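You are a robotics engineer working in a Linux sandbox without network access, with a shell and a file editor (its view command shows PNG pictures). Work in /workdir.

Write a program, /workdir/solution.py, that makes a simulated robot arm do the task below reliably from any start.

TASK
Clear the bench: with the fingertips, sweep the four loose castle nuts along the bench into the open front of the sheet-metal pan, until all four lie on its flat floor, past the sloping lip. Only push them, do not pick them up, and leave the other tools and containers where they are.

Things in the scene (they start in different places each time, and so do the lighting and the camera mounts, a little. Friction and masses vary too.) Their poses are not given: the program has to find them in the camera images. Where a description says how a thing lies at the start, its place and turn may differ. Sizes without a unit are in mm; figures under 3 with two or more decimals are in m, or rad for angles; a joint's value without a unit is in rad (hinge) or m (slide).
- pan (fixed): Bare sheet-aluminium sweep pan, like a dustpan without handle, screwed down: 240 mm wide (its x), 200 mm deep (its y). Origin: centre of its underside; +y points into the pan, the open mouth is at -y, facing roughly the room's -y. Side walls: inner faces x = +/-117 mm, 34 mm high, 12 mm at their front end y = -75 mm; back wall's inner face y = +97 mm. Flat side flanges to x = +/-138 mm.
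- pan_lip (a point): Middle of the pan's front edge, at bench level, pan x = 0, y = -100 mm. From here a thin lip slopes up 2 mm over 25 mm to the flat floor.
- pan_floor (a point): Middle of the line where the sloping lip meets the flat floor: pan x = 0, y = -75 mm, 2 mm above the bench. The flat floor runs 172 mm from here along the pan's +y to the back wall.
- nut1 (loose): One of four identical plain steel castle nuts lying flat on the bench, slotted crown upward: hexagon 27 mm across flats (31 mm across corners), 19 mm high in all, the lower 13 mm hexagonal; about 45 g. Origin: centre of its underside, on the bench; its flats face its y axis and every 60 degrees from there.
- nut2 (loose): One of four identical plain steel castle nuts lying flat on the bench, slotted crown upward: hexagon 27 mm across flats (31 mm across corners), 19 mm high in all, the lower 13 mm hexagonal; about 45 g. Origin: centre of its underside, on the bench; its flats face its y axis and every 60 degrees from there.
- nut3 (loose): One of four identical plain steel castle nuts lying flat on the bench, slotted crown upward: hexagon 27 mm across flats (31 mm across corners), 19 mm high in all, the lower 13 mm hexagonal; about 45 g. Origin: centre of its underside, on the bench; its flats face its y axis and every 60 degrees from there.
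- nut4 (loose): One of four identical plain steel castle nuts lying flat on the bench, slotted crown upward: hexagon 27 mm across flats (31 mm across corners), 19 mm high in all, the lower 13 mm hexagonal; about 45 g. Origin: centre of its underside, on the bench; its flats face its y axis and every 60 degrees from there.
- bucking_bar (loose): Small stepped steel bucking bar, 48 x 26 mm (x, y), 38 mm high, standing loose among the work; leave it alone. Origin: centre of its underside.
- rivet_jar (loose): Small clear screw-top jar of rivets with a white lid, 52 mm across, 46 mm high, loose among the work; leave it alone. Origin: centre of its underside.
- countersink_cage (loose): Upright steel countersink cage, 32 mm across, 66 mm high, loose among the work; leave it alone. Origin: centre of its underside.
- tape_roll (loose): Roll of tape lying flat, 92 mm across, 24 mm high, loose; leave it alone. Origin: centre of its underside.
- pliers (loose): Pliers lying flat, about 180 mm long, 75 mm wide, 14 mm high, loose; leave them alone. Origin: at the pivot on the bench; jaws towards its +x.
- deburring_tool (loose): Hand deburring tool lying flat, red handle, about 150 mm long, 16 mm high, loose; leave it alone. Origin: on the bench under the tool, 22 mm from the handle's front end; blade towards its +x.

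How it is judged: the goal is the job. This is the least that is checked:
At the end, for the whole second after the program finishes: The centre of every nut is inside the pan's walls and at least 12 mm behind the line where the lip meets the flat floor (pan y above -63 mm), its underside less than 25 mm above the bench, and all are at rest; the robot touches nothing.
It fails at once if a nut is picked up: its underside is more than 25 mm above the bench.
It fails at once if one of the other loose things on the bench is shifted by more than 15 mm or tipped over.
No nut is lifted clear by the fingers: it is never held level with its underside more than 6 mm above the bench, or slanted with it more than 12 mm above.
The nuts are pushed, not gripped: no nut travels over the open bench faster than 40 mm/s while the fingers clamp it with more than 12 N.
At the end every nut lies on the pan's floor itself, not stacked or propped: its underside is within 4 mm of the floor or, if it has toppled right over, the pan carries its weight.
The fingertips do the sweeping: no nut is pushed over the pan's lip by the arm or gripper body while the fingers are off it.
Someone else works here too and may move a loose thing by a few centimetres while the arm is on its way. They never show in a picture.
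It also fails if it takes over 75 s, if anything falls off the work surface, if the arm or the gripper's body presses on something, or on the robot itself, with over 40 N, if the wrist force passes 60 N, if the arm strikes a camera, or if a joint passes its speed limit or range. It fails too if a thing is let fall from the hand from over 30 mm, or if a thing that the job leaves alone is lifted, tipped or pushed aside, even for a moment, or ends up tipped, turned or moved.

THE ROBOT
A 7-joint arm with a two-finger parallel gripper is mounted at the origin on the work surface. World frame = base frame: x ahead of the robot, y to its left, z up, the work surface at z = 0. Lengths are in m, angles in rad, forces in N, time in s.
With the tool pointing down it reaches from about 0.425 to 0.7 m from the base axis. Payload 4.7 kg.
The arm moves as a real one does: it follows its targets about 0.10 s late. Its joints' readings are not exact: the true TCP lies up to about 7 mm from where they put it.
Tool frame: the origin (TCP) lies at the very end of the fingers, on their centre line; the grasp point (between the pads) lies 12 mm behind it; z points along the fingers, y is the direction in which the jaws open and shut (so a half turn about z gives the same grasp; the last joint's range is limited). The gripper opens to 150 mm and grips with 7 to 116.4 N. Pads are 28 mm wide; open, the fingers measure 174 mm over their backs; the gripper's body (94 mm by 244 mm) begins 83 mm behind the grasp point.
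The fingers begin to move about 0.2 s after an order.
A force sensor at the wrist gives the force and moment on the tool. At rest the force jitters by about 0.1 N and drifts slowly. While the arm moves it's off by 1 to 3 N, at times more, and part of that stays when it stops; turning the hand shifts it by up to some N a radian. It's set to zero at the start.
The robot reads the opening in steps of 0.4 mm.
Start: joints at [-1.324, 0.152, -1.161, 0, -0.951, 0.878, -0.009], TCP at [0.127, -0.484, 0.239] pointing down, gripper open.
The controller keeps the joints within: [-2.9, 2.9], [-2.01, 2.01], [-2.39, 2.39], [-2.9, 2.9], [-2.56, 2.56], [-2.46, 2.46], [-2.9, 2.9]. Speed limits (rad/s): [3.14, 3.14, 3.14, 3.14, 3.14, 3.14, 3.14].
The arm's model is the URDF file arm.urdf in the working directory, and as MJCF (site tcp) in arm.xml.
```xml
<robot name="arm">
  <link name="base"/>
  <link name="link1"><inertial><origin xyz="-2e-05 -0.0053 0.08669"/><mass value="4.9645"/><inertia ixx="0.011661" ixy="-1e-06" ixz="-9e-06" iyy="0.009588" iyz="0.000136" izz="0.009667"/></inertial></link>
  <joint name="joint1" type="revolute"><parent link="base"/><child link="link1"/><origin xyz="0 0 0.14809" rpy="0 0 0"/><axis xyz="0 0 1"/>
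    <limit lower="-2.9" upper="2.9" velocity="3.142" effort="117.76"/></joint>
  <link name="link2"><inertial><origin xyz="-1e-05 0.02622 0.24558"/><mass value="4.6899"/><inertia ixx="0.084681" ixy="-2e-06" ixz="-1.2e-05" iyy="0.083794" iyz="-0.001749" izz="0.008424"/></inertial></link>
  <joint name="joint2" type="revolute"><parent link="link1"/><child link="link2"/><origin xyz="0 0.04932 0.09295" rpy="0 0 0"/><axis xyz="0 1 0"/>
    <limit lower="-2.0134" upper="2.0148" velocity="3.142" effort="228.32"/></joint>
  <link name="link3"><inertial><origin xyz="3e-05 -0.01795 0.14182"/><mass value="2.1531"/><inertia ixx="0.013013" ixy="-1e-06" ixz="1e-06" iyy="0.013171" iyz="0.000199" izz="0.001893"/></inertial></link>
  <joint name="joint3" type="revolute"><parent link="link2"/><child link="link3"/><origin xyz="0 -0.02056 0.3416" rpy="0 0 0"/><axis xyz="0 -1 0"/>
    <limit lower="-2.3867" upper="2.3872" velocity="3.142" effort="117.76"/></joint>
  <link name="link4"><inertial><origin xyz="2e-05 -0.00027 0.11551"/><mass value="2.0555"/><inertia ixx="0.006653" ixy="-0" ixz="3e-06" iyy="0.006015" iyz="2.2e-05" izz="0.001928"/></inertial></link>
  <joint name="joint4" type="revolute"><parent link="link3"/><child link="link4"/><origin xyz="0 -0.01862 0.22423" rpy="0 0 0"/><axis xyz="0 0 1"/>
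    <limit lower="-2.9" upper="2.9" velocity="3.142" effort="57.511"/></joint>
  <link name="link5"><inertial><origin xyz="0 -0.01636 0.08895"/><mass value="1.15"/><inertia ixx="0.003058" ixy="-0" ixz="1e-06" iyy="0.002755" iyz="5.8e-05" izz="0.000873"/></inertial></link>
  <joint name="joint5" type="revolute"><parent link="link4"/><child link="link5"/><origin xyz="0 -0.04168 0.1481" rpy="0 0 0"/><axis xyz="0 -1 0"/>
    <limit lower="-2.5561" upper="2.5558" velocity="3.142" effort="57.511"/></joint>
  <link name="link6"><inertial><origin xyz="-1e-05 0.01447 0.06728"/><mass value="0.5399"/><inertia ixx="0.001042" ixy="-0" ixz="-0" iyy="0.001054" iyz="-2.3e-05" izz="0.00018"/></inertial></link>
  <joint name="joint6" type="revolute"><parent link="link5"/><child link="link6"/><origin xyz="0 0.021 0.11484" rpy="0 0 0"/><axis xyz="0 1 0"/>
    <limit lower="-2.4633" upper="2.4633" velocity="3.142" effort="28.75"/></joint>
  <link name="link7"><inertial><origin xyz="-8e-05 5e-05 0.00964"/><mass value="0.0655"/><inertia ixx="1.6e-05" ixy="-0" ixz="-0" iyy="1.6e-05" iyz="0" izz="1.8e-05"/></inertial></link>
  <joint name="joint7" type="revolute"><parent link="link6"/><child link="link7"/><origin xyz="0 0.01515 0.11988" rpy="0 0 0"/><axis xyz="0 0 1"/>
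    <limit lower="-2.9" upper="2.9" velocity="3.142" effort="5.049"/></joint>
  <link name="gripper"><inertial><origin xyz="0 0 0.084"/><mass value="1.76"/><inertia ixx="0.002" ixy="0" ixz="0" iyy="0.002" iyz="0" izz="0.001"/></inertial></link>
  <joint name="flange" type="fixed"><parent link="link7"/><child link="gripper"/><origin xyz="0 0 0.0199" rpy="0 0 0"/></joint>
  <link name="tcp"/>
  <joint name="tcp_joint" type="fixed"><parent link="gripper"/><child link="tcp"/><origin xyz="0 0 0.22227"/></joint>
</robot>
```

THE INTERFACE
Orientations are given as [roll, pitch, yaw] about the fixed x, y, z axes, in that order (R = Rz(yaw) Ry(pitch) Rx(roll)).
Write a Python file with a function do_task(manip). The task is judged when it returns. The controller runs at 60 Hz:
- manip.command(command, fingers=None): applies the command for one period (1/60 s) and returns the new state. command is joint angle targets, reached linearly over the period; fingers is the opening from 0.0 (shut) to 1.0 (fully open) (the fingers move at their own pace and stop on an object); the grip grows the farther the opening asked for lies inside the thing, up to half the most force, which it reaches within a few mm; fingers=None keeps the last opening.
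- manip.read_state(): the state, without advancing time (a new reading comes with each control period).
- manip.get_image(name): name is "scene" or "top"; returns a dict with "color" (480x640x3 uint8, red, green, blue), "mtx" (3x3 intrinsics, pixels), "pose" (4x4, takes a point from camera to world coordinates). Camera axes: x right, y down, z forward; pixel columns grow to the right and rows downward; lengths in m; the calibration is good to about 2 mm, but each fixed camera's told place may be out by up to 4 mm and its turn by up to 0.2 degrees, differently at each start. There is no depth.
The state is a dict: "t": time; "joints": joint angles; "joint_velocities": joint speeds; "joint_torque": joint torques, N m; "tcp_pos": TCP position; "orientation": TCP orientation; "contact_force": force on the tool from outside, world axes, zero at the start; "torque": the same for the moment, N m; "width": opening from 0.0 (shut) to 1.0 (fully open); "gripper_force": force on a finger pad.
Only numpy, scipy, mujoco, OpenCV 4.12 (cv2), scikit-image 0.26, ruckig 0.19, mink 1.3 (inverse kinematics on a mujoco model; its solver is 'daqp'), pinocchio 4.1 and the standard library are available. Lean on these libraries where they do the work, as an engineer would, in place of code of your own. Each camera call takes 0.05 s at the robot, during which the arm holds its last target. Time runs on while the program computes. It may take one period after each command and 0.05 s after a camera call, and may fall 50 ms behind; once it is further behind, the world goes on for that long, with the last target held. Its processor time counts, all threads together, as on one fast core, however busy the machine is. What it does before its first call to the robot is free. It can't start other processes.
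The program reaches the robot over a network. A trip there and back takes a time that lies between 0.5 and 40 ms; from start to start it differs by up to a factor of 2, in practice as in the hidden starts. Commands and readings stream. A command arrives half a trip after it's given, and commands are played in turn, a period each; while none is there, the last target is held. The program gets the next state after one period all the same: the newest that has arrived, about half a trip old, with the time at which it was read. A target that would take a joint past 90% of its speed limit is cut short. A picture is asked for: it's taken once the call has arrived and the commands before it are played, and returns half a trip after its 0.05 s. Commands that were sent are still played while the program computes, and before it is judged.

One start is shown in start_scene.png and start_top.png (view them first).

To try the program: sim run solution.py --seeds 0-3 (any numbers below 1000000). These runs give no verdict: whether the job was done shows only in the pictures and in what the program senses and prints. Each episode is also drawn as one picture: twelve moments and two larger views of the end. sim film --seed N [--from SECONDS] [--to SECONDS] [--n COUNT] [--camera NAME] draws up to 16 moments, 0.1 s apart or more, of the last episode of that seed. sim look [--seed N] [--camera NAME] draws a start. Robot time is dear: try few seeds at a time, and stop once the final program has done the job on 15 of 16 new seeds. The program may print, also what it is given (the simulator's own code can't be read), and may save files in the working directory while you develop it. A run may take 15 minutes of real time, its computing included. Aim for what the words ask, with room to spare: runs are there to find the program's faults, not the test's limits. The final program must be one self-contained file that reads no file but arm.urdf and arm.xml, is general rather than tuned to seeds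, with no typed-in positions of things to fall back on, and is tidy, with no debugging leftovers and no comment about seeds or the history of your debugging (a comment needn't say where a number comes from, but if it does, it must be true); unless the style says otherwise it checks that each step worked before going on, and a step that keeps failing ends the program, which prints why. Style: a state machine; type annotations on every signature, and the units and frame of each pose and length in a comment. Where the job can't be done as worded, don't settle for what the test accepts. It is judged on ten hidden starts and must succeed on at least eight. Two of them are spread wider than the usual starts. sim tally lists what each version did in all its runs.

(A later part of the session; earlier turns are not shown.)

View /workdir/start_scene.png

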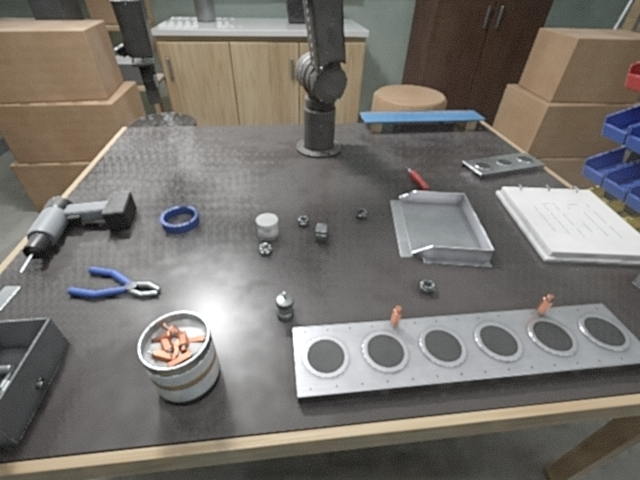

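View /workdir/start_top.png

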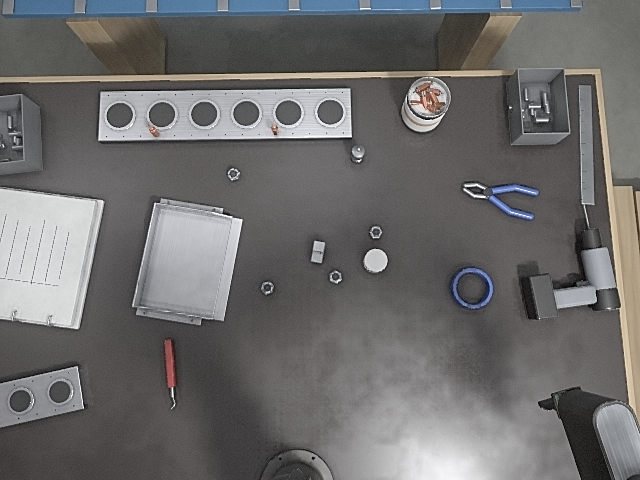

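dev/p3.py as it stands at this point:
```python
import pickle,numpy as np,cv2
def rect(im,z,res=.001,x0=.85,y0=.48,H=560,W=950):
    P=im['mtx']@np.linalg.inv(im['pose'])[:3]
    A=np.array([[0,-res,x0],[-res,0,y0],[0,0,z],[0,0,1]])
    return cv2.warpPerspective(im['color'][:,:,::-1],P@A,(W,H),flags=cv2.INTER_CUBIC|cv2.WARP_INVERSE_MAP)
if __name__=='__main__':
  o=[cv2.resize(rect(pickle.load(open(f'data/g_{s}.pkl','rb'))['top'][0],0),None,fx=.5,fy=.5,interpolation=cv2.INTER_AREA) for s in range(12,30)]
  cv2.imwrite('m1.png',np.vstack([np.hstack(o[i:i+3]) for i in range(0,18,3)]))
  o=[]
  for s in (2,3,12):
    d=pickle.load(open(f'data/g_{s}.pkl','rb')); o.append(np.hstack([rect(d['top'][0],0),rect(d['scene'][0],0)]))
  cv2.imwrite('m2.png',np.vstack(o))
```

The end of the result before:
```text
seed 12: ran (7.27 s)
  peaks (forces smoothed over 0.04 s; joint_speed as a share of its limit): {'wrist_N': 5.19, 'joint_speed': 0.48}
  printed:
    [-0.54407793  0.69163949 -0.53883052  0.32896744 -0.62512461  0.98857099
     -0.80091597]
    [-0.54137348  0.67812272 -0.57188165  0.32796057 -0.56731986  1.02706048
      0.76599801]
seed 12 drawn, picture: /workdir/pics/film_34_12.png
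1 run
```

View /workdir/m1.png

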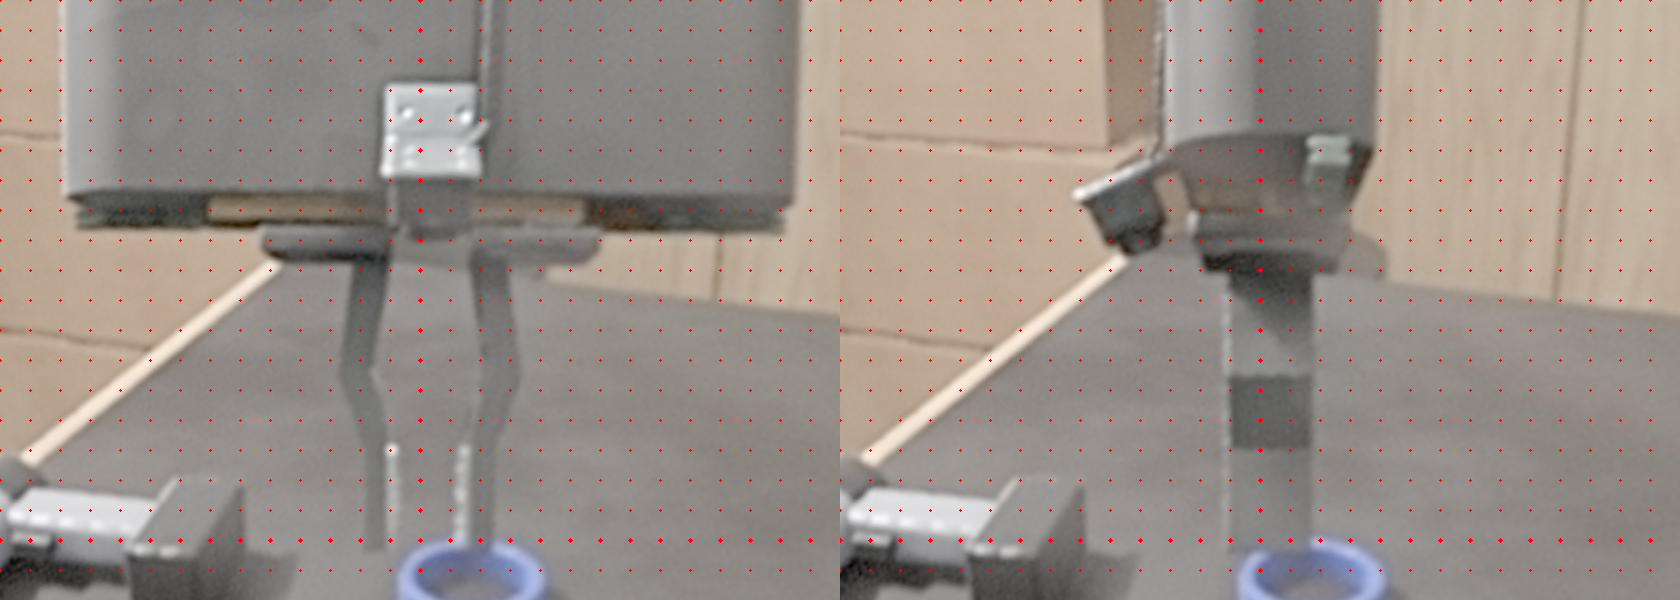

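```bash
cd /workdir; cat > dev/p5.py <<'E'
import pickle,numpy as np,cv2,sys
from p3 import rect
rows=[]
for s in (0,1,2,3,5,13,14,15,17,20,23,25,26,28):
    d=pickle.load(open(f'data/g_{s}.pkl','rb'))['top']; im=dict(d[0]); 
    if s==0: print(np.std(d[0]['color'].astype(float)-d[1]['color'])/1.414)
    im['color']=np.mean([i['color'] for i in d],0).astype(np.float32)
    r=rect(im,0.012,.002,.9,.52,310,540); g=cv2.GaussianBlur(r.mean(2),(0,0),.7)
    gx=cv2.Sobel(g,cv2.CV_32F,1,0)/8; gy=cv2.Sobel(g,cv2.CV_32F,0,1)/8; m=np.hypot(gx,gy)
    v=np.zeros(r.shape,np.uint8); v[m>4]=(90,0,0); v[m>7]=(0,130,0); v[m>10]=(0,0,255); v[m>15]=255
    rows.append(v)
rows.append(rows[0]*0)
cv2.imwrite('m1.png',np.vstack([np.hstack(rows[i:i+3]) for i in range(0,15,3)]))
E
python3 dev/p5.py
```

View /workdir/m1.png

```text
2.89610320178725
```

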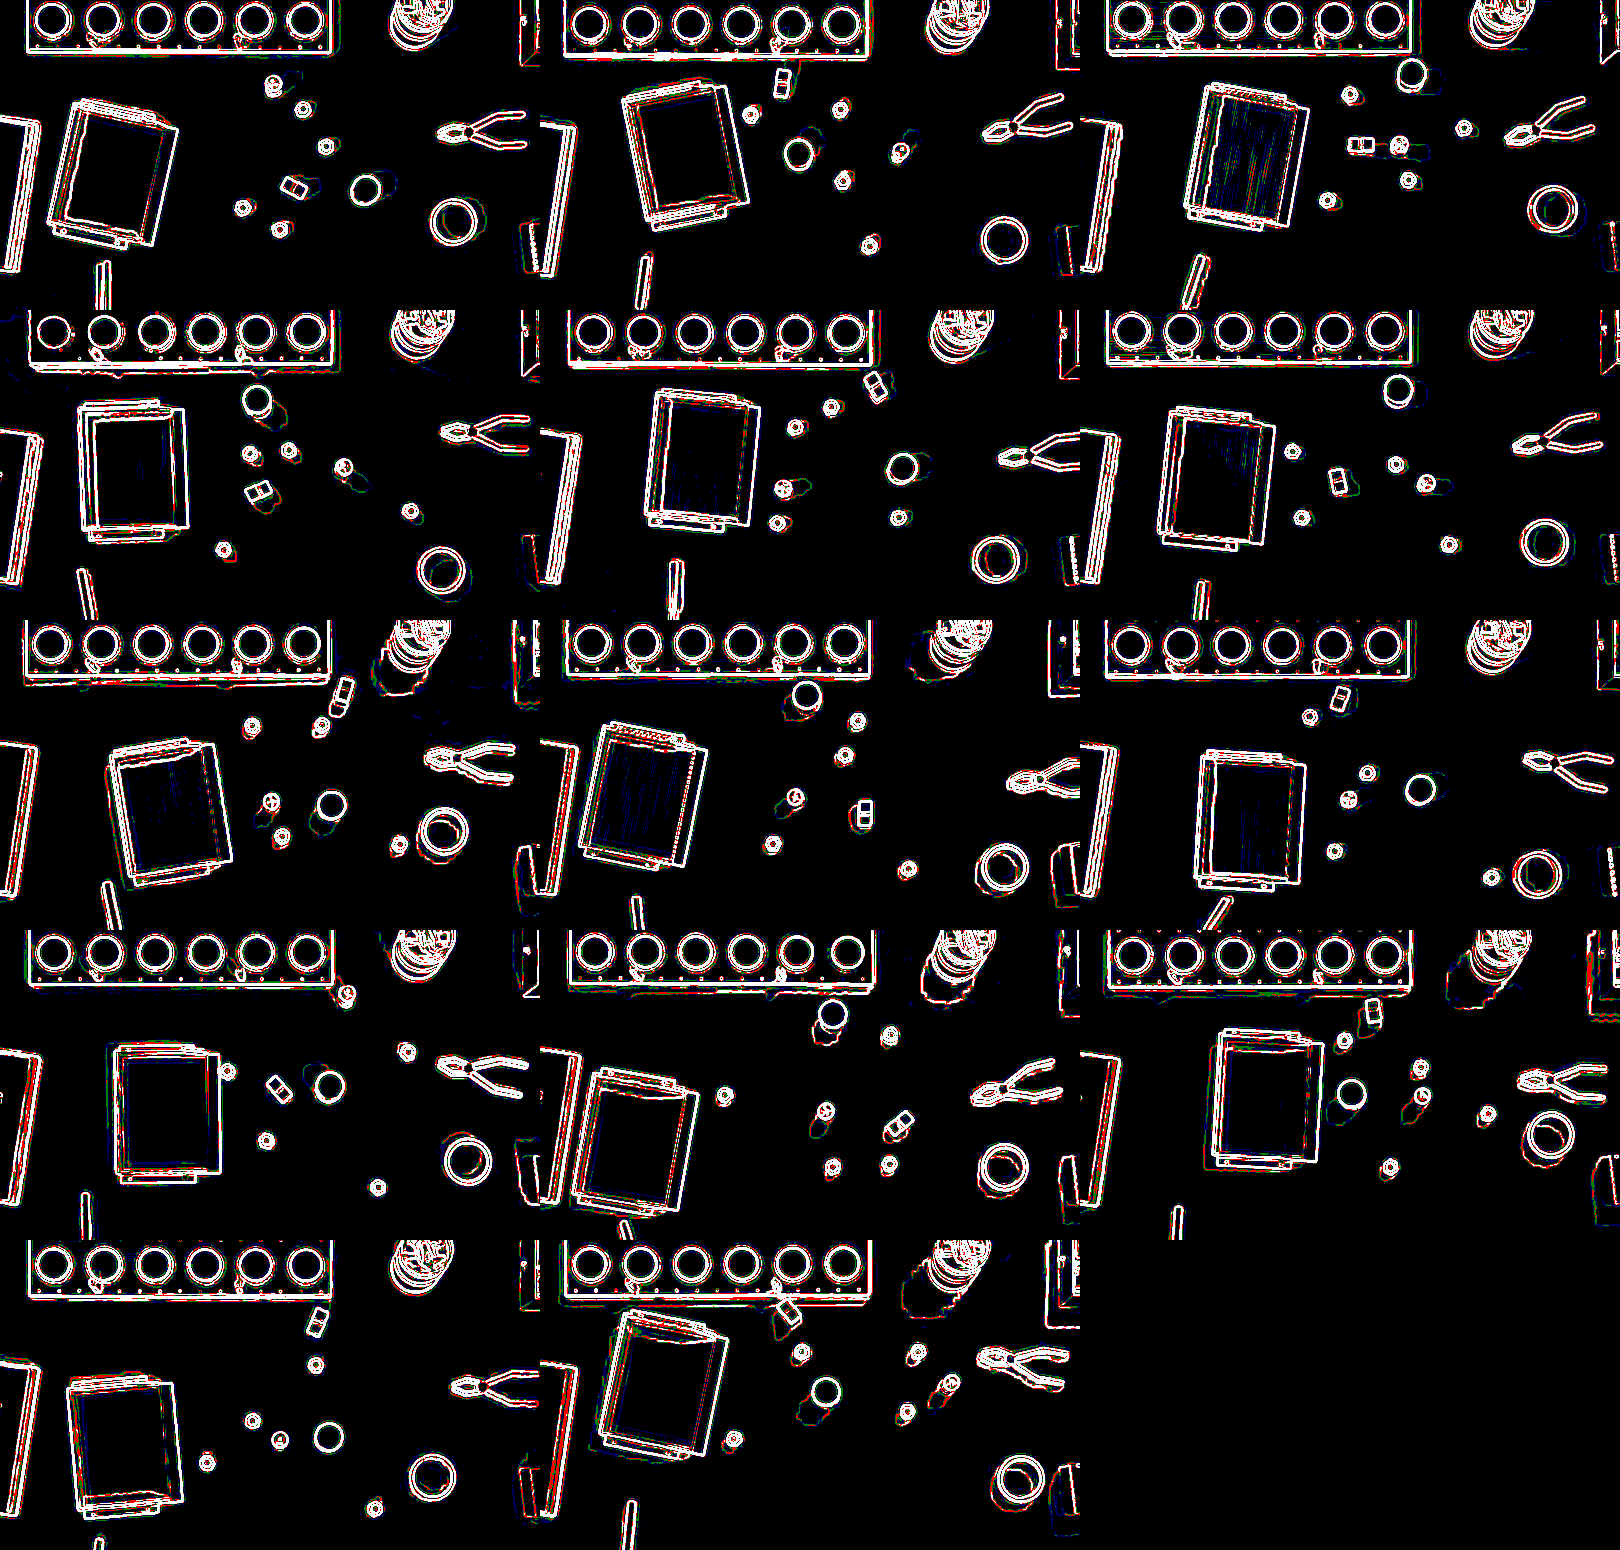

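```bash
cd /workdir; cat > solution.py <<'E'
"""Sweep four castle nuts into the pan with the fingertips.

The jaws are held a little less than a nut's width apart, so that the fingers' edges form a fork
in which the nut centres itself while it is pushed. For each nut the arm stands aside, maps the
bench with the top camera, plans a curve round the other things and pushes the nut along it.

Units are m, rad, s and N. Frames:
  world  the robot's base frame, as its joint readings give it
  map    the world frame as the top camera gives it, some mm off; Sweeper.offset links the two
  pan    origin at the centre of the pan's underside, +y into the pan
  fork   origin at the pushed nut's centre, +x the way it is pushed
"""
from __future__ import annotations

import enum
from dataclasses import dataclass
from typing import Any, Callable, Iterator

import cv2
import mink
import mujoco
import numpy as np
import ruckig
from scipy import ndimage, optimize, sparse
from scipy.sparse import csgraph

Array = np.ndarray
Picture = dict[str, Array]  # "color", "mtx" and "pose", as from manip.get_image

PERIOD = 1 / 60  # s
LAST_START = 64.0  # s, no sweep is begun later than this
MAX_SETBACKS = 5

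# Things: lengths in m.
NUT_COUNT = 4
NUT_RADIUS = 0.0155  # to the corners
NUT_HEIGHT = 0.019
PAN_HALF_WIDTH, PAN_HALF_DEPTH, PAN_WALL_HEIGHT = 0.120, 0.100, 0.034  # outside
PAN_INNER_X, PAN_FLANGE_X = 0.117, 0.138  # pan x
PAN_FLOOR_Y, PAN_FLANGE_Y = -0.075, (-0.050, 0.088)  # pan y
HOME_Y = -0.050  # pan y, a nut beyond this counts as swept in
FIRST_GOAL_Y, GOAL_STEP = 0.045, 0.021  # pan y of the first nut; each later one stops shorter

# Hand: lengths in m.
JAW_STROKE = 0.150
FORK_GAP = 0.020
FORK_LEAD = 0.024  # from the TCP forward to the centre of a nut seated in the fork
FORK_HALF_LENGTH, FORK_HALF_WIDTH = 0.014, FORK_GAP / 2 + 0.012  # at the tips
FINGER_FLARE = 0.008  # the fingers' backs stand out this much more, 57 mm above the tips
BODY_HALF_LENGTH, BODY_HALF_WIDTH, BODY_Z = 0.047, 0.122, (0.095, 0.225)  # z above the TCP
RUN_UP = 0.015  # the fork comes down this far short of the nut
SWEEP_Z = 0.006  # fingertips above the bench
TRAVEL_Z = 0.105  # world z of the TCP between sweeps
PARK = np.array([0.21, 0.37, 0.15])  # world, TCP where the arm is out of both cameras' way
REACH = (0.37, 0.75)  # TCP's distance from the base axis while sweeping
MAX_SPIN = 2.8  # rad, last joint

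# Motion.
SWEEP_SPEED, GENTLE_SPEED, TOUCH_SPEED = 0.13, 0.06, 0.018  # m/s
TURN_RATE = 1.5  # rad/s
TOUCH_FORCE, BLOCKED_FORCE = 4.0, 14.0  # N

# Bench raster: rows run along map +x, columns along map +y.
CELL = 0.002  # m
CORNER = np.array([0.27, -0.56])  # map, m, centre of cell (0, 0)
SHAPE = (320, 540)

# Planning lattice.
STRIDE = 3  # raster cells from node to node
STEPS = np.array([(1, 0), (2, 1), (1, 1), (1, 2), (0, 1), (-1, 2), (-1, 1), (-2, 1), (-1, 0),
                  (-2, -1), (-1, -1), (-1, -2), (0, -1), (1, -2), (1, -1), (2, -1)])  # nodes
HEADINGS = np.arctan2(STEPS[:, 1], STEPS[:, 0])  # map, rad
MIN_CLEARANCE, AMPLE_CLEARANCE = 0.004, 0.032  # m
TURN_COST = 0.012  # m of path that one change of heading is worth


class Setback(Exception):
    """A step did not work; the message says why."""


# ---------------------------------------------------------------- geometry

def unit(angle: float | Array) -> Array:
    """Unit vector(s) in the plane at `angle` (rad)."""
    return np.stack([np.cos(angle), np.sin(angle)], axis=-1)


def turned(points: Array, angle: float) -> Array:
    """Plane `points` turned about the origin by `angle` (rad)."""
    return points @ np.array([unit(angle), unit(angle + np.pi / 2)])


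def rectangle(half_x: float, half_y: float) -> Array:
    """Corners (m), anticlockwise about the origin."""
    return np.array([(1, 1), (-1, 1), (-1, -1), (1, -1)]) * (half_x, half_y)


def circle(radius: float) -> Array:
    """Points (m) on a circle, anticlockwise about the origin."""
    return radius * unit(np.linspace(0, 2 * np.pi, 36, endpoint=False))


def along_edges(starts: Array, ends: Array, spacing: float) -> tuple[Array, Array]:
    """Points about `spacing` (m) apart on the edges (m), and the edges' left-hand normals."""
    points, normals = [], []
    for start, end in zip(starts, ends):
        length = np.linalg.norm((end - start)[:2])
        count = max(1, round(length / spacing))
        points.append(np.linspace(start, end, count, endpoint=False))
        normals.append(np.tile(turned((end - start)[:2] / length, np.pi / 2), (count, 1)))
    return np.vstack(points), np.vstack(normals)


def around(polygon: Array, spacing: float) -> tuple[Array, Array]:
    """Points about `spacing` (m) apart round an anticlockwise polygon (m), with inward normals."""
    return along_edges(polygon, np.roll(polygon, -1, axis=0), spacing)


def prism(polygon: Array, bottom: float, top: float) -> Array:
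    """Corners (m) of the upright prism on `polygon` (m) between two heights (m)."""
    return np.vstack([np.c_[polygon, np.full(len(polygon), z)] for z in (bottom, top)])


def to_cells(points: Array) -> Array:
    """Map points (m) as fractional raster (row, column)."""
    return (points - CORNER) / CELL


def sample(raster: Array, points: Array) -> Array:
    """Raster values at map `points` (m)."""
    return ndimage.map_coordinates(raster, np.moveaxis(to_cells(points), -1, 0), order=1)


def paint(raster: Array, points: Array, value: int = 1) -> None:
    """Fill the convex hull of map `points` (m)."""
    corners = np.round(to_cells(points)[:, ::-1] * 16).astype(np.int32)
    cv2.fillConvexPoly(raster, cv2.convexHull(corners), value, shift=4)


def distance_to(occupied: Array) -> Array:
    """Each cell's distance (m) from the nearest occupied one."""
    return CELL * cv2.distanceTransform((occupied == 0).astype(np.uint8), cv2.DIST_L2, 5)


@dataclass(frozen=True)
class Pan:
    origin: Array  # map, m
    yaw: float  # map, rad

    def to_map(self, points: Array) -> Array:
        """Pan points (m) in the map frame."""
        return turned(points, self.yaw) + self.origin

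    def from_map(self, points: Array) -> Array:
        """Map points (m) in the pan frame."""
        return turned(points - self.origin, -self.yaw)

    def holds(self, nut: Array) -> bool:
        """Whether a nut at `nut` (map, m) lies well inside on the flat floor."""
        x, y = self.from_map(nut)
        return bool(abs(x) < PAN_INNER_X and HOME_Y < y < PAN_HALF_DEPTH)

    def rim(self) -> list[Array]:
        """Footprints (map, m) of the walls and flanges."""
        boxes = [((-PAN_HALF_WIDTH, PAN_HALF_WIDTH), (PAN_HALF_DEPTH - 0.003, PAN_HALF_DEPTH))]
        for side in (-1, 1):
            boxes.append(((side * PAN_INNER_X, side * PAN_HALF_WIDTH), (PAN_FLOOR_Y, PAN_HALF_DEPTH)))
            boxes.append(((side * PAN_HALF_WIDTH, side * PAN_FLANGE_X), PAN_FLANGE_Y))
        return [self.to_map(np.array([(x, y) for x in xs for y in ys])) for xs, ys in boxes]


@dataclass(frozen=True)
class Thing:
    """Something loose, taken as an upright prism."""
    name: str
    centre: Array  # map, m
    footprint: Array  # map, m, convex
    height: float  # m

    def corners(self) -> Array:
        """The prism's corners (map, m)."""
        return prism(self.footprint, 0.0, self.height)


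@dataclass(frozen=True)
class Bench:
    """What one look found."""
    pan: Pan
    nuts: list[Thing]
    others: list[Thing]  # jar, bar, cage and hand tools
    clutter: Array  # raster of whatever else stands on the bench
    bulky: Array  # raster of the clutter that may be tall enough to meet the gripper's body

    def loose_nuts(self) -> list[Thing]:
        return [nut for nut in self.nuts if not self.pan.holds(nut.centre)]


# ---------------------------------------------------------------- vision

@dataclass(frozen=True)
class Outline:
    """How a small thing looks from above: a light shape on a darker ground."""
    name: str
    polygon: Array  # own frame, m
    seen_at: float  # m, height of that shape above the bench
    height: float  # m
    turns: int = 1  # how many turns to try over half a revolution


JAR = Outline("rivet jar", circle(0.026), 0.046, 0.046)
BAR = Outline("bucking bar", rectangle(0.024, 0.013), 0.030, 0.038, turns=15)
CAGE = Outline("countersink cage", circle(0.016), 0.048, 0.066)
NUT_SEEN_AT, NUT_RIM, NUT_BORE = 0.016, 0.0138, 0.0078  # m: height, outer and inner radius
MIN_MATCH = 0.3  # least outline score that counts as a find; 1 is a perfect match


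def projection(picture: Picture) -> Array:
    """3x4 matrix from homogeneous map points (m) to pixels."""
    return picture["mtx"] @ np.linalg.inv(picture["pose"])[:3]


def to_pixels(picture: Picture, points: Array) -> Array:
    """Map points (m, 3-D) as pixel (column, row)."""
    pixels = np.c_[points, np.ones(len(points))] @ projection(picture).T
    return pixels[:, :2] / pixels[:, 2:]


def seen_on_plane(picture: Picture, points: Array, z: float) -> Array:
    """Where (map, m) the lines of sight through 3-D map `points` (m) meet the height `z` (m)."""
    eye = picture["pose"][:3, 3]
    return eye[:2] + (points[:, :2] - eye[:2]) * ((eye[2] - z) / (eye[2] - points[:, 2:]))


def rectify(picture: Picture, z: float) -> Array:
    """The picture resampled on the bench raster at height `z` (m)."""
    plane = np.array([[0, CELL, CORNER[0]], [CELL, 0, CORNER[1]], [0, 0, z], [0, 0, 1]])
    return cv2.warpPerspective(picture["color"], projection(picture) @ plane, SHAPE[::-1],
                               flags=cv2.INTER_LINEAR | cv2.WARP_INVERSE_MAP,
                               borderMode=cv2.BORDER_REPLICATE)


def gradient(colour: Array, blur: float) -> Array:
    """Grey levels per pixel down the rows and along the columns; `blur` is in pixels."""
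    grey = cv2.GaussianBlur(cv2.cvtColor(colour, cv2.COLOR_RGB2GRAY), (0, 0), blur)
    return np.dstack([cv2.Sobel(grey, cv2.CV_32F, 0, 1), cv2.Sobel(grey, cv2.CV_32F, 1, 0)]) / 8


def edge_field(picture: Picture, z: float, blur: float = 0.6) -> Array:
    """Raster at height `z` (m) of vectors towards the lighter side, near length 1 on clear edges."""
    slope = gradient(rectify(picture, z), blur)
    return slope / (np.hypot(slope[..., 0], slope[..., 1])[..., None] + 6.0)


def match(field: Array, points: Array, normals: Array) -> Array:
    """Score, for every cell as the origin, of edge `points` (m) that are lighter along `normals`."""
    half = int(np.abs(points).max() / CELL) + 2
    kernel = np.zeros((2 * half + 1, 2 * half + 1, 2), np.float32)
    cells = points / CELL + half
    for corner in np.ndindex(2, 2):
        near = np.floor(cells).astype(int) + corner
        share = np.prod(1 - np.abs(cells - near), axis=1, keepdims=True)
        np.add.at(kernel, tuple(near.T), normals * share / len(points))
    return sum(cv2.filter2D(field[..., i], -1, kernel[..., i], borderType=cv2.BORDER_CONSTANT)
               for i in range(2))


def peak(score: Array, allowed: Array) -> tuple[float, Array]:
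    """The best allowed score and its place (map, m), to a fraction of a cell."""
    _, best, _, (column, row) = cv2.minMaxLoc(score, allowed)
    patch = cv2.getRectSubPix(score, (5, 5), (column, row))
    shift = np.array(ndimage.center_of_mass(np.maximum(patch - 0.6 * best, 1e-9))) - 2
    return best, CORNER + CELL * ((row, column) + shift)


def find_pan(top: Picture) -> Pan:
    """Search for the pan's outline, then fit it in three dimensions."""
    w, d, h, f = PAN_HALF_WIDTH, PAN_HALF_DEPTH, PAN_WALL_HEIGHT, PAN_FLANGE_X
    near, far = PAN_FLANGE_Y
    edges = np.array([  # pan frame, m, anticlockwise
        [(-w, -d, 0), (w, -d, 0)], [(w, -d, 0), (w, PAN_FLOOR_Y, 0)],
        [(f, near, 0.002), (f, far, 0.002)], [(w, d, h), (-w, d, h)],
        [(-f, far, 0.002), (-f, near, 0.002)], [(-w, PAN_FLOOR_Y, 0), (-w, -d, 0)]])
    points, normals = along_edges(edges[:, 0], edges[:, 1], 0.004)

    def misfit(pose: Array, field: Array) -> float:
        """`pose` is map x, y (m) and yaw (rad)."""
        seen = seen_on_plane(top, np.c_[turned(points[:, :2], pose[2]) + pose[:2], points[:, 2]], 0)
        found = np.c_[sample(field[..., 0], seen), sample(field[..., 1], seen)]
        return -float(np.mean(np.sum(found * turned(normals, pose[2]), axis=1)))

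    coarse, fine = edge_field(top, 0.0, blur=2.5), edge_field(top, 0.0)
    guesses = []
    for yaw in np.radians(np.arange(-45, 46, 3)):
        score = match(coarse, turned(points[:, :2], yaw), turned(normals, yaw))
        best, place = peak(score, np.ones(SHAPE, np.uint8))
        guesses.append((best, *place, yaw))
    pose = np.array(max(guesses)[1:])
    for field in (coarse, fine):
        simplex = pose + np.vstack([np.zeros(3), np.diag([0.003, 0.003, 0.02])])
        pose = optimize.minimize(misfit, pose, args=(field,), method="Nelder-Mead",
                                 options={"initial_simplex": simplex, "fatol": 1e-3}).x
    if -misfit(pose, fine) < MIN_MATCH:
        raise Setback("the pan was not found")
    return Pan(pose[:2], float(pose[2]))


def find_outline(top: Picture, outline: Outline, allowed: Array) -> Thing:
    """The best match for `outline` with its centre on an allowed cell."""
    field = edge_field(top, outline.seen_at)
    finds = []
    for yaw in np.arange(outline.turns) * np.pi / outline.turns:
        polygon = turned(outline.polygon, yaw)
        finds.append((*peak(match(field, *around(polygon, CELL)), allowed), polygon))
    best, centre, polygon = max(finds, key=lambda find: find[0])
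    if best < MIN_MATCH:
        raise Setback(f"the {outline.name} was not found")
    return Thing(outline.name, centre, polygon + centre, outline.height)


def find_nuts(top: Picture, pan: Pan, allowed: Array) -> list[Thing]:
    """The nuts: rings that are lighter than the bench but darker than the pan."""
    field = edge_field(top, NUT_SEEN_AT)
    rim = match(field, *around(circle(NUT_RIM), CELL))
    bore = -match(field, *around(circle(NUT_BORE), CELL))
    score = (rim + bore) / 2
    allowed, nuts = allowed.copy(), []
    for _ in range(NUT_COUNT):
        best, centre = peak(score, allowed)
        if best < MIN_MATCH:
            raise Setback(f"only {len(nuts)} nuts were found")
        nuts.append(Thing("nut", centre, circle(NUT_RADIUS) + centre, NUT_HEIGHT))
        paint(allowed, circle(0.022) + centre, 0)
    return nuts


def find_clutter(top: Picture, known: list[Array]) -> tuple[Array, Array, list[Thing]]:
    """All that is neither bench nor a `known` solid (corners, map, m).

    Returns its raster, the raster of its bulky parts, and the hand tools among it.
    """
    z = 0.012  # m, half the height of the flat things
    colour = cv2.GaussianBlur(rectify(top, z), (0, 0), 0.7)
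    red, green, blue = cv2.split(colour)
    small = cv2.resize(green, None, fx=0.125, fy=0.125, interpolation=cv2.INTER_AREA)
    ground = cv2.resize(ndimage.percentile_filter(small, 40, size=7), SHAPE[::-1])
    sharp = cv2.dilate(np.linalg.norm(gradient(colour, 0.3), axis=2), np.ones((3, 3))) > 12
    coloured = (blue - red > 30) | ((red - green > 45) & (green - blue < 12))
    clutter = ((sharp & (green > 1.2 * ground + 12)) | coloured).astype(np.uint8)
    explained = np.zeros(SHAPE, np.uint8)
    for corners in known:
        paint(explained, seen_on_plane(top, corners, z))
    clutter[distance_to(explained) < 0.007] = 0

    bulky, tools = np.zeros(SHAPE, np.uint8), []
    count, labels = cv2.connectedComponents(cv2.dilate(clutter, np.ones((5, 5))))
    labels *= clutter
    for label, box in enumerate(ndimage.find_objects(labels, count - 1), start=1):
        part = labels[box] == label
        hull = cv2.convexHull((np.argwhere(part) + (box[0].start, box[1].start)).astype(np.int32))
        footprint = CORNER + CELL * hull[:, 0]
        if part.sum() < 12:
            clutter[box][part] = 0
        elif coloured[box][part].mean() > 0.3:
            tools.append(Thing("hand tool", footprint.mean(axis=0), footprint, 2 * z))
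        elif cv2.contourArea(hull) * CELL ** 2 > 0.004:
            bulky[box][part] = 1
    return clutter, bulky, tools


def survey(top: Picture, pan: Pan) -> Bench:
    """Find everything on the bench in a picture that the arm is not in."""
    cells = CORNER + CELL * np.moveaxis(np.indices(SHAPE), 0, -1)
    allowed = (np.linalg.norm(cells, axis=2) < 0.82).astype(np.uint8)
    nuts = find_nuts(top, pan, allowed)
    tray = pan.to_map(rectangle(PAN_HALF_WIDTH, PAN_HALF_DEPTH))
    for footprint in [tray, *pan.rim(), *(nut.footprint for nut in nuts)]:
        paint(allowed, footprint, 0)
    others = []
    for outline in (JAR, BAR, CAGE):
        others.append(find_outline(top, outline, allowed))
        paint(allowed, circle(0.028) + others[-1].centre, 0)
    known = [prism(tray, 0, 0), *(prism(part, 0, PAN_WALL_HEIGHT) for part in pan.rim()),
             *(thing.corners() for thing in nuts + others)]
    clutter, bulky, tools = find_clutter(top, known)
    return Bench(pan, nuts, others + tools, clutter, bulky)


def likeness(before: Picture, now: Picture, thing: Thing, hand: list[Array]) -> float:
    """Correlation of the thing's edges in two pictures; 1 if the `hand` (solids, map, m) hides it."""
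    region = np.zeros(now["color"].shape[:2], np.uint8)
    cv2.fillConvexPoly(region, cv2.convexHull(to_pixels(now, thing.corners()).astype(np.int32)), 1)
    whole = region.sum()
    for solid in hand:
        cv2.fillConvexPoly(region, cv2.convexHull(to_pixels(now, solid).astype(np.int32)), 0)
    if region.sum() <= 0.5 * whole:
        return 1.0
    x, y, width, height = cv2.boundingRect(region)
    box = np.s_[max(y - 4, 0):y + height + 4, max(x - 4, 0):x + width + 4]
    a, b = (gradient(p["color"][box], 0.8)[region[box] > 0].ravel() for p in (before, now))
    return float(a @ b / (np.linalg.norm(a) * np.linalg.norm(b) + 1e-9))


# ---------------------------------------------------------------- planning

FINGERS = rectangle(FORK_HALF_LENGTH, FORK_HALF_WIDTH) - (FORK_LEAD, 0)  # fork frame, m
FINGER_POINTS = around(FINGERS, 0.012)[0]  # fork frame, m
BODY_POINTS = around(rectangle(BODY_HALF_LENGTH, BODY_HALF_WIDTH) - (FORK_LEAD, 0), 0.05)[0]


@dataclass(frozen=True)
class Sweep:
    """One push, from where the fork comes down to where the nut is left."""
    nut: Thing
    path: Array  # map, m, the fork frame's origin
    headings: Array  # map, rad
    cost: float  # m of path, with surcharges

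    def tcp_path(self) -> Array:
        """The TCP's places (map, m)."""
        return self.path - FORK_LEAD * unit(self.headings)

    def spins(self) -> Array:
        """The last joint's angles (rad), taking the half turn that keeps it nearest its middle."""
        tcp = self.tcp_path()
        spins = np.arctan2(tcp[:, 1], tcp[:, 0]) - self.headings
        return spins - np.pi * np.round((spins.min() + spins.max()) / 2 / np.pi)


def free_space(bench: Bench, nut: Thing) -> Array:
    """Raster of the distance (m) to the nearest thing in the way of sweeping `nut`."""
    occupied = bench.clutter.copy()
    for footprint in bench.pan.rim():
        paint(occupied, footprint)
    for thing in bench.nuts + bench.others:
        if thing is not nut and thing.name != "hand tool":
            spokes = thing.footprint - thing.centre
            flare = FINGER_FLARE / 2 if thing.height > 0.04 else 0.0
            paint(occupied, thing.footprint + flare * spokes / np.linalg.norm(spokes, axis=1)[:, None])
    return distance_to(occupied)


def crowding(clearance: Array) -> Array:
    """Surcharge per metre of path at `clearance` (m); infinite when it is too tight."""
    surcharge = 2.0 * np.maximum(AMPLE_CLEARANCE / np.maximum(clearance, 1e-3) - 1, 0) ** 2
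    return np.where(clearance < MIN_CLEARANCE, np.inf, surcharge)


def on_lip(local: Array) -> Array:
    """Whether a nut at `local` (pan, m) is on the sloping lip or about to be."""
    return ((np.abs(local[..., 0]) < PAN_HALF_WIDTH + NUT_RADIUS)
            & (local[..., 1] > -PAN_HALF_DEPTH - NUT_RADIUS - 0.005) & (local[..., 1] < PAN_FLOOR_Y))


def plan_sweep(bench: Bench, nut: Thing) -> Sweep | None:
    """The cheapest way to push `nut` into the pan, searched over place and heading."""
    start, phase = np.divmod(np.round(to_cells(nut.centre)).astype(int), STRIDE)
    grid = np.stack(np.meshgrid(*(np.arange(p, n, STRIDE) for p, n in zip(phase, SHAPE)),
                                indexing="ij"), axis=-1)
    places = CORNER + CELL * grid
    local = bench.pan.from_map(places)
    pad = 80  # cells, more than any part of the hand lies from the fork frame's origin
    room, headroom = (np.pad(raster, pad, mode="edge")
                      for raster in (free_space(bench, nut), distance_to(bench.bulky)))

    def least(raster: Array, points: Array, heading: float) -> Array:
        """At every node, the raster's least value under `points` (fork frame, m)."""
        shifts = np.round(turned(points, heading) / CELL).astype(int) + pad
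        return np.min([raster[i + phase[0]:i + SHAPE[0]:STRIDE, j + phase[1]:j + SHAPE[1]:STRIDE]
                       for i, j in shifts], axis=0)

    nut_room = least(room, np.zeros((1, 2)), 0.0) - NUT_RADIUS
    nut_room += max(0.0, 2 * MIN_CLEARANCE - nut_room[tuple(start)])
    askew = 1 - np.cos(HEADINGS - bench.pan.yaw - np.pi / 2)
    rates, entry = [], []
    for heading, slant in zip(HEADINGS, askew):
        rate = 1 + crowding(np.minimum(nut_room, least(room, FINGER_POINTS, heading)))
        rate += 8 * slant * on_lip(local) + 20 * (least(headroom, BODY_POINTS, heading) < 0.012)
        radius = np.linalg.norm(places - FORK_LEAD * unit(heading), axis=2)
        rates.append(np.where((radius > REACH[0]) & (radius < REACH[1]), rate, np.inf))
        landing = least(room, FINGER_POINTS - (RUN_UP, 0), heading)[tuple(start)]
        entry.append(0.04 * (1 + crowding(landing)))
    rates = np.array(rates)

    free = np.argwhere(np.isfinite(rates))
    source = len(free)
    number = np.full(np.add(rates.shape, (0, 2, 2)), -1)  # the rim of -1 ends steps off the raster
    number[tuple(free.T)] = np.arange(source)
    rate = rates[tuple(free.T)]
    tails, heads, costs = [np.full(len(STEPS), source)], [number[:, start[0], start[1]]], [entry]
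    step = STEPS[free[:, 0]]
    length = STRIDE * CELL * np.linalg.norm(step, axis=1)
    for turn in (-1, 0, 1):
        head = number[((free[:, 0] + turn) % len(STEPS), *(free[:, 1:] + step).T)]
        tails.append(np.arange(source))
        heads.append(head)
        costs.append(length * (rate + rate[head]) / 2 + TURN_COST * abs(turn))
    tails, heads, costs = (np.concatenate(part) for part in (tails, heads, costs))
    usable = (heads >= 0) & np.isfinite(costs)
    graph = sparse.csr_matrix((costs[usable], (tails[usable], heads[usable])), (source + 1,) * 2)
    totals, previous = csgraph.dijkstra(graph, indices=source, return_predecessors=True)

    goal_y = FIRST_GOAL_Y - GOAL_STEP * (len(bench.nuts) - len(bench.loose_nuts()))
    x, y = local[free[:, 1], free[:, 2]].T
    at_goal = (np.abs(x) < PAN_INNER_X) & (y > goal_y) & (y < PAN_HALF_DEPTH) & (askew[free[:, 0]] < 0.2)
    totals = np.where(at_goal, totals[:-1], np.inf)
    chain = [int(np.argmin(totals))]
    cost = float(totals[chain[0]])
    if not np.isfinite(cost):
        return None
    while previous[chain[-1]] != source:
        chain.append(previous[chain[-1]])
    nodes = free[chain[::-1]]
    corners = nut.centre + STRIDE * CELL * (nodes[:, 1:] - start)
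    return Sweep(nut, *smoothed(corners, HEADINGS[nodes[0, 0]]), cost)


def smoothed(corners: Array, first_heading: float) -> tuple[Array, Array]:
    """A lattice path (map, m) rounded and given its run-up: points 1 mm apart, and headings (rad)."""
    spacing, extra = 0.001, 30  # m; points of straight line added at both ends for the filter
    last = corners[-1] - corners[-2]
    corners = np.vstack([corners[0] - (RUN_UP + extra * spacing) * unit(first_heading), corners,
                         corners[-1] + extra * spacing * last / np.linalg.norm(last)])
    travelled = np.r_[0, np.cumsum(np.linalg.norm(np.diff(corners, axis=0), axis=1))]
    stations = np.arange(0, travelled[-1], spacing)
    path = np.column_stack([np.interp(stations, travelled, axis) for axis in corners.T])
    path = ndimage.gaussian_filter1d(path, 8, axis=0, mode="nearest")
    tangent = np.gradient(path, axis=0)
    return path[extra:-extra], np.unwrap(np.arctan2(tangent[:, 1], tangent[:, 0]))[extra:-extra]


def timetable(sweep: Sweep, pan: Pan) -> Array:
    """Time (s) at each point of the sweep: slow on meeting the nut, in bends and over the lip."""
    lengths = np.linalg.norm(np.diff(sweep.path, axis=0), axis=1)
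    gentle = on_lip(pan.from_map(sweep.path[1:])) | (np.cumsum(lengths) < RUN_UP + 0.015)
    times = np.maximum(lengths / np.where(gentle, GENTLE_SPEED, SWEEP_SPEED),
                       np.abs(np.diff(sweep.headings)) / TURN_RATE)
    return np.r_[0, np.cumsum(ndimage.gaussian_filter1d(times, 7, mode="nearest"))]


# ---------------------------------------------------------------- arm

def profile(start: Array, goal: Array, speed: Array, acceleration: Array) -> Iterator[Array]:
    """A jerk-limited straight move from rest to rest, one point per control period."""
    request, trajectory = ruckig.InputParameter(len(start)), ruckig.Trajectory(len(start))
    request.current_position, request.target_position = list(start), list(goal)
    request.max_velocity, request.max_acceleration = list(speed), list(acceleration)
    request.max_jerk = list(8 * acceleration)
    request.synchronization = ruckig.Synchronization.Phase
    ruckig.Ruckig(len(start)).calculate(request, trajectory)
    for time in np.arange(PERIOD, trajectory.duration + PERIOD, PERIOD):
        yield np.array(trajectory.at_time(min(time, trajectory.duration))[0])


class Arm:
    """The arm with its tool pointing down.

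    A pose is the TCP's world x, y, z (m) and the spin (rad), which is the last joint's angle.
    """

    def __init__(self, manip: Any) -> None:
        model = mujoco.MjModel.from_xml_path("arm.xml")
        self.manip = manip
        self.state = manip.read_state()
        joints = np.array(self.state["joints"])
        self.configuration = mink.Configuration(model, joints)
        self.tool = mink.FrameTask("tcp", "site", position_cost=1.0, orientation_cost=0.5)
        self.posture = mink.PostureTask(model, cost=3e-3 * np.array([0, 1, 1, 1, 1, 1, 0]), gain=0.1)
        self.posture.set_target(joints)
        self.limits = [mink.ConfigurationLimit(model)]
        self.pose = np.r_[self.state["tcp_pos"], joints[6]]  # the last one asked for

    def command(self, pose: Array) -> None:
        """Ask for `pose` for one period, with the jaws set as a fork."""
        yaw = np.arctan2(pose[1], pose[0]) + np.pi - pose[3]
        rotation = mink.SO3.from_rpy_radians(np.pi, 0.0, yaw)
        self.tool.set_target(mink.SE3.from_rotation_and_translation(rotation, pose[:3]))
        for _ in range(2):
            velocity = mink.solve_ik(self.configuration, [self.tool, self.posture], PERIOD, "daqp",
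                                     damping=1e-6, limits=self.limits)
            self.configuration.integrate_inplace(velocity, PERIOD)
        self.pose = pose
        self.state = self.manip.command(self.configuration.q, FORK_GAP / JAW_STROKE)

    def follow(self, poses: Iterator[Array], force_limit: float = np.inf) -> bool:
        """Go through `poses`. Stops and returns False if the force changes by `force_limit` (N)."""
        resting = np.array(self.state["contact_force"])
        for pose in poses:
            self.command(pose)
            if np.linalg.norm(self.state["contact_force"] - resting) > force_limit:
                self.command(np.r_[self.state["tcp_pos"], pose[3]])
                return False
        return True

    def move(self, pose: Array, speed: float = 0.6, force_limit: float = np.inf) -> bool:
        """Go to `pose`, swinging round the base, at about `speed` (m/s); see `follow`."""
        start, goal = (np.array([np.arctan2(p[1], p[0]), np.hypot(p[0], p[1]), p[2], p[3]])
                       for p in (self.pose, pose))
        points = profile(start, goal, np.array([2.4 * speed, 0.6 * speed, 0.6 * speed, 2.2]),
                         np.array([3.5, 1.2, 1.5, 7.0]))
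        return self.follow((np.r_[r * unit(bearing), z, spin] for bearing, r, z, spin in points),
                           force_limit)

    def move_to_height(self, z: float, speed: float = 0.6, force_limit: float = np.inf) -> bool:
        """Go straight up or down to world `z` (m); see `move`."""
        return self.move(np.r_[self.pose[:2], z, self.pose[3]], speed, force_limit)

    def settle(self, tolerance: float) -> None:
        """Hold until the TCP is within `tolerance` (m) of the pose asked for."""
        for _ in range(round(1.5 / PERIOD)):
            self.command(self.pose)
            if np.linalg.norm(self.state["tcp_pos"] - self.pose[:3]) < tolerance:
                return
        raise Setback("the arm did not reach its target")

    def solids(self) -> list[Array]:
        """Corners (world, m) of boxes round the fingers, the gripper's body and the wrist."""
        x, y, z = self.state["tcp_pos"]
        boxes = [(FORK_HALF_LENGTH, FORK_HALF_WIDTH + FINGER_FLARE, 0.0, BODY_Z[0]),
                 (BODY_HALF_LENGTH + 0.015, BODY_HALF_WIDTH, *BODY_Z), (0.05, 0.05, BODY_Z[1], 0.33)]
        margin = 0.012  # m, for the errors of arm and camera
        return [prism(turned(rectangle(a + margin, b + margin), self.state["orientation"][2]) + (x, y),
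                      z + bottom - margin, z + top) for a, b, bottom, top in boxes]

    def picture(self, camera: str, frames: int = 1) -> Picture:
        """The mean of `frames` pictures."""
        shots = [self.manip.get_image(camera) for _ in range(frames)]
        return {"mtx": np.array(shots[0]["mtx"]), "pose": np.array(shots[0]["pose"]),
                "color": np.mean([shot["color"] for shot in shots], axis=0, dtype=np.float32)}


# ---------------------------------------------------------------- task

class State(enum.Enum):
    LOOK = enum.auto()
    PLAN = enum.auto()
    APPROACH = enum.auto()
    LOWER = enum.auto()
    SWEEP = enum.auto()
    WITHDRAW = enum.auto()
    DONE = enum.auto()
    FAILED = enum.auto()


class Sweeper:
    """LOOK, PLAN, APPROACH, LOWER, SWEEP, WITHDRAW for each nut; a setback leads to WITHDRAW."""

    def __init__(self, manip: Any) -> None:
        self.arm = Arm(manip)
        self.pan: Pan | None = None
        self.bench: Bench | None = None
        self.sweep: Sweep | None = None
        self.reference: Picture | None = None  # the scene camera's view at the last look
        self.bench_z: float | None = None  # world, m, where the fingertips meet the bench
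        self.offset = np.zeros(2)  # m, added to a map place to get the world place
        self.landings = 0  # how many swept nuts the offset is averaged over
        self.expected: Array | None = None  # map, m, where the last sweep should have left its nut
        self.heading: float | None = None  # map, rad, of the fork while it is behind a nut
        self.setbacks = 0

    def run(self) -> None:
        steps: dict[State, Callable[[], State]] = {
            State.LOOK: self.look, State.PLAN: self.plan, State.APPROACH: self.approach,
            State.LOWER: self.lower, State.SWEEP: self.push, State.WITHDRAW: self.withdraw}
        state = State.LOOK
        while state in steps:
            try:
                state = steps[state]()
            except Setback as setback:
                self.setbacks += 1
                self.say(f"{state.name}: {setback}")
                if self.setbacks > MAX_SETBACKS:
                    self.say("giving up after too many setbacks")
                    self.rise()
                    return
                state = State.WITHDRAW

    def say(self, message: str) -> None:
        print(f"[{self.arm.state['t']:5.1f} s] {message}")

    def look(self) -> State:
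        """Map the bench, and check what the last sweep achieved."""
        top = self.arm.picture("top", frames=2)
        self.reference = self.arm.picture("scene")
        self.pan = self.pan or find_pan(top)
        self.bench = survey(top, self.pan)
        if self.expected is not None:
            self.check_landing()
        if self.bench.loose_nuts():
            return State.PLAN
        self.say("all four nuts lie on the pan's floor")
        return State.DONE

    def check_landing(self) -> None:
        """A nut that stayed in the fork shows how the map lies against the arm's own frame."""
        expected, self.expected = self.expected, None
        miss = min((expected - nut.centre for nut in self.bench.nuts), key=np.linalg.norm)
        if np.linalg.norm(miss) < 0.014:
            self.landings += 1
            self.offset = self.offset + miss / self.landings
            self.say(f"nut swept in, {1000 * np.linalg.norm(miss):.0f} mm from the place aimed at")
        else:
            self.setbacks += 1
            self.say("the nut did not end where it was pushed to")

    def plan(self) -> State:
        """Choose the nut that is easiest to sweep."""
        if self.arm.state["t"] > LAST_START:
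            self.say(f"out of time with {len(self.bench.loose_nuts())} nuts left")
            return State.FAILED
        sweeps = [plan_sweep(self.bench, nut) for nut in self.bench.loose_nuts()]
        sweeps = [sweep for sweep in sweeps if sweep and np.abs(sweep.spins()).max() < MAX_SPIN]
        if not sweeps:
            raise Setback("no nut has a clear way to the pan")
        self.sweep = min(sweeps, key=lambda sweep: sweep.cost)
        return State.APPROACH

    def check_undisturbed(self) -> None:
        """Make sure that nothing near the sweep has been moved since the last look."""
        now, hand = self.arm.picture("scene"), self.arm.solids()
        for thing in self.bench.loose_nuts() + self.bench.others:
            gap = np.linalg.norm(thing.footprint[:, None] - self.sweep.tcp_path(), axis=2).min()
            if gap < 0.09 and likeness(self.reference, now, thing, hand) < 0.4:
                raise Setback(f"a {thing.name} has been moved")

    def approach(self) -> State:
        """Hover over the start of the sweep."""
        self.arm.move(np.r_[self.sweep.tcp_path()[0] + self.offset, TRAVEL_Z, self.sweep.spins()[0]])
        self.arm.settle(0.004)
        if abs(self.arm.state["width"] * JAW_STROKE - FORK_GAP) > 0.002:
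            raise Setback("the jaws did not close to a fork")
        self.check_undisturbed()
        return State.LOWER

    def lower(self) -> State:
        """Bring the fingertips down behind the nut; the first time, feel for the bench."""
        z = 0.011 if self.bench_z is None else self.bench_z + SWEEP_Z  # world, m
        if not (self.arm.move_to_height(z, 0.3, BLOCKED_FORCE)):
            raise Setback("the fingers came down on something")
        self.arm.settle(0.0015)
        if self.bench_z is None:
            self.check_undisturbed()
            if self.arm.move_to_height(-0.012, TOUCH_SPEED / 0.6, TOUCH_FORCE):
                raise Setback("the bench was not felt")
            self.bench_z = float(self.arm.pose[2])
            self.arm.move_to_height(self.bench_z + SWEEP_Z)
            self.arm.settle(0.0015)
        self.check_undisturbed()
        return State.SWEEP

    def push(self) -> State:
        """Push the nut along the planned curve."""
        sweep = self.sweep
        times = timetable(sweep, self.pan)
        poses = np.c_[sweep.tcp_path() + self.offset, np.full(len(times), self.bench_z + SWEEP_Z),
                      sweep.spins()]

        def stream() -> Iterator[Array]:
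            for (time,) in profile(times[:1], times[-1:], np.array([1.0]), np.array([4.0])):
                self.heading = float(np.interp(time, times, sweep.headings))
                yield np.array([np.interp(time, times, axis) for axis in poses.T])

        if not self.arm.follow(stream(), BLOCKED_FORCE):
            raise Setback("the sweep was blocked")
        self.arm.settle(0.0015)
        self.expected = sweep.path[-1]
        return State.WITHDRAW

    def rise(self) -> None:
        """Back the fork off the nut, so that it cannot lift it, and go up to travelling height."""
        if self.heading is not None:
            self.arm.move(self.arm.pose - np.r_[0.008 * unit(self.heading), 0, 0])
            self.heading = None
        self.arm.move_to_height(max(TRAVEL_Z, self.arm.pose[2]))

    def withdraw(self) -> State:
        """Stand aside for the cameras."""
        self.rise()
        self.arm.move(np.r_[PARK, np.clip(self.arm.pose[3], -1.0, 1.0)])
        self.arm.settle(0.03)
        return State.LOOK


def do_task(manip: Any) -> None:
    cv2.setNumThreads(1)
    Sweeper(manip).run()
E
cat > dev/off.py <<'E'
import sys,pickle,time,numpy as np,cv2
sys.path.insert(0,'/workdir'); import solution as S
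cv2.setNumThreads(1)
scores=[]; _p=S.peak
def pk(s,a):
    r=_p(s,a); scores.append(r[0]); return r
S.peak=pk
def load(s):
    d=pickle.load(open(f'/workdir/data/g_{s}.pkl','rb'))['top']; im=dict(d[0]); im['color']=np.mean([i['color'] for i in d],0,dtype=np.float32); return im
def draw(top,b,sweeps,k=1.5):
    v=cv2.resize(S.rectify(top,0.012)[:,:,::-1].clip(0,255).astype(np.uint8),None,fx=k,fy=k)
    def pl(p,c,closed=True): cv2.polylines(v,[np.round(((S.to_cells(p)[:,::-1]+.5)*k-.5)*16).astype(np.int32)],closed,c,1,cv2.LINE_AA,4)
    if b:
        v[cv2.resize(b.clutter,v.shape[1::-1],interpolation=0)>0]=(255,0,255); v[cv2.resize(b.bulky,v.shape[1::-1],interpolation=0)>0]=(0,0,200)
        for r in b.pan.rim(): pl(r[[0,1,3,2]],(0,200,0))
        pl(b.pan.to_map(S.rectangle(.12,.1)),(0,200,0))
        for t in b.nuts: pl(t.footprint,(0,255,255))
        for t,c in zip(b.others,[(255,0,0),(0,128,255),(0,0,255)]+[(255,255,0)]*9): pl(t.footprint,c)
    for w in sweeps:
        pl(w.path,(0,255,0),False)
        for i in range(0,len(w.path),40): pl(S.turned(S.FINGERS,w.headings[i])+w.path[i],(255,200,100))
    return np.ascontiguousarray(v[::-1,::-1])
def clear(b,w):
    room=S.free_space(b,w.nut); return min(S.sample(room,S.turned(S.FINGER_POINTS,h)+p).min() for p,h in zip(w.path,w.headings))
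if __name__=='__main__':
  o=[]
  for s in range(30):
    top=load(s); scores.clear(); t=time.process_time(); pan=S.find_pan(top); ps=max(scores); scores.clear(); t1=time.process_time(); b=S.survey(top,pan); t2=time.process_time()
    sc=np.round(scores[:5]+[max(scores[5:20]),scores[20]],2); b0=b; sw=[]; tt=[]; info=[]
    while b.loose_nuts():
        t3=time.process_time(); c=[w for w in (S.plan_sweep(b,n) for n in b.loose_nuts()) if w]; tt.append(time.process_time()-t3)
        if not c: info.append('NONE'); break
        w=min(c,key=lambda w:w.cost); sw.append(w); info.append(f'{clear(b,w)*1000:.0f}mm/{S.timetable(w,pan)[-1]:.1f}s/{abs(w.spins()).max():.1f}')
        b=S.Bench(pan,[n if n is not w.nut else S.Thing('nut',w.path[-1],S.circle(.0155)+w.path[-1],.019) for n in b.nuts],b.others,b.clutter,b.bulky)
    print(s,f'{ps:.2f}',sc,f'{t1-t:.2f} {t2-t1:.2f} {tt[0]:.2f}',info)
    v=draw(top,b0,sw)[20:440,40:740].copy(); cv2.putText(v,str(s),(5,410),0,.7,(255,255,255),2); o.append(v)
  for j in range(3):
    oo=(o[j*12:j*12+12]+[o[0]*0]*12)[:12]; cv2.imwrite(f'/workdir/m{j+1}.png',np.vstack([np.hstack(oo[i:i+3]) for i in range(0,12,3)]))
E
OMP_NUM_THREADS=1 OPENBLAS_NUM_THREADS=1 python3 dev/off.py
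```

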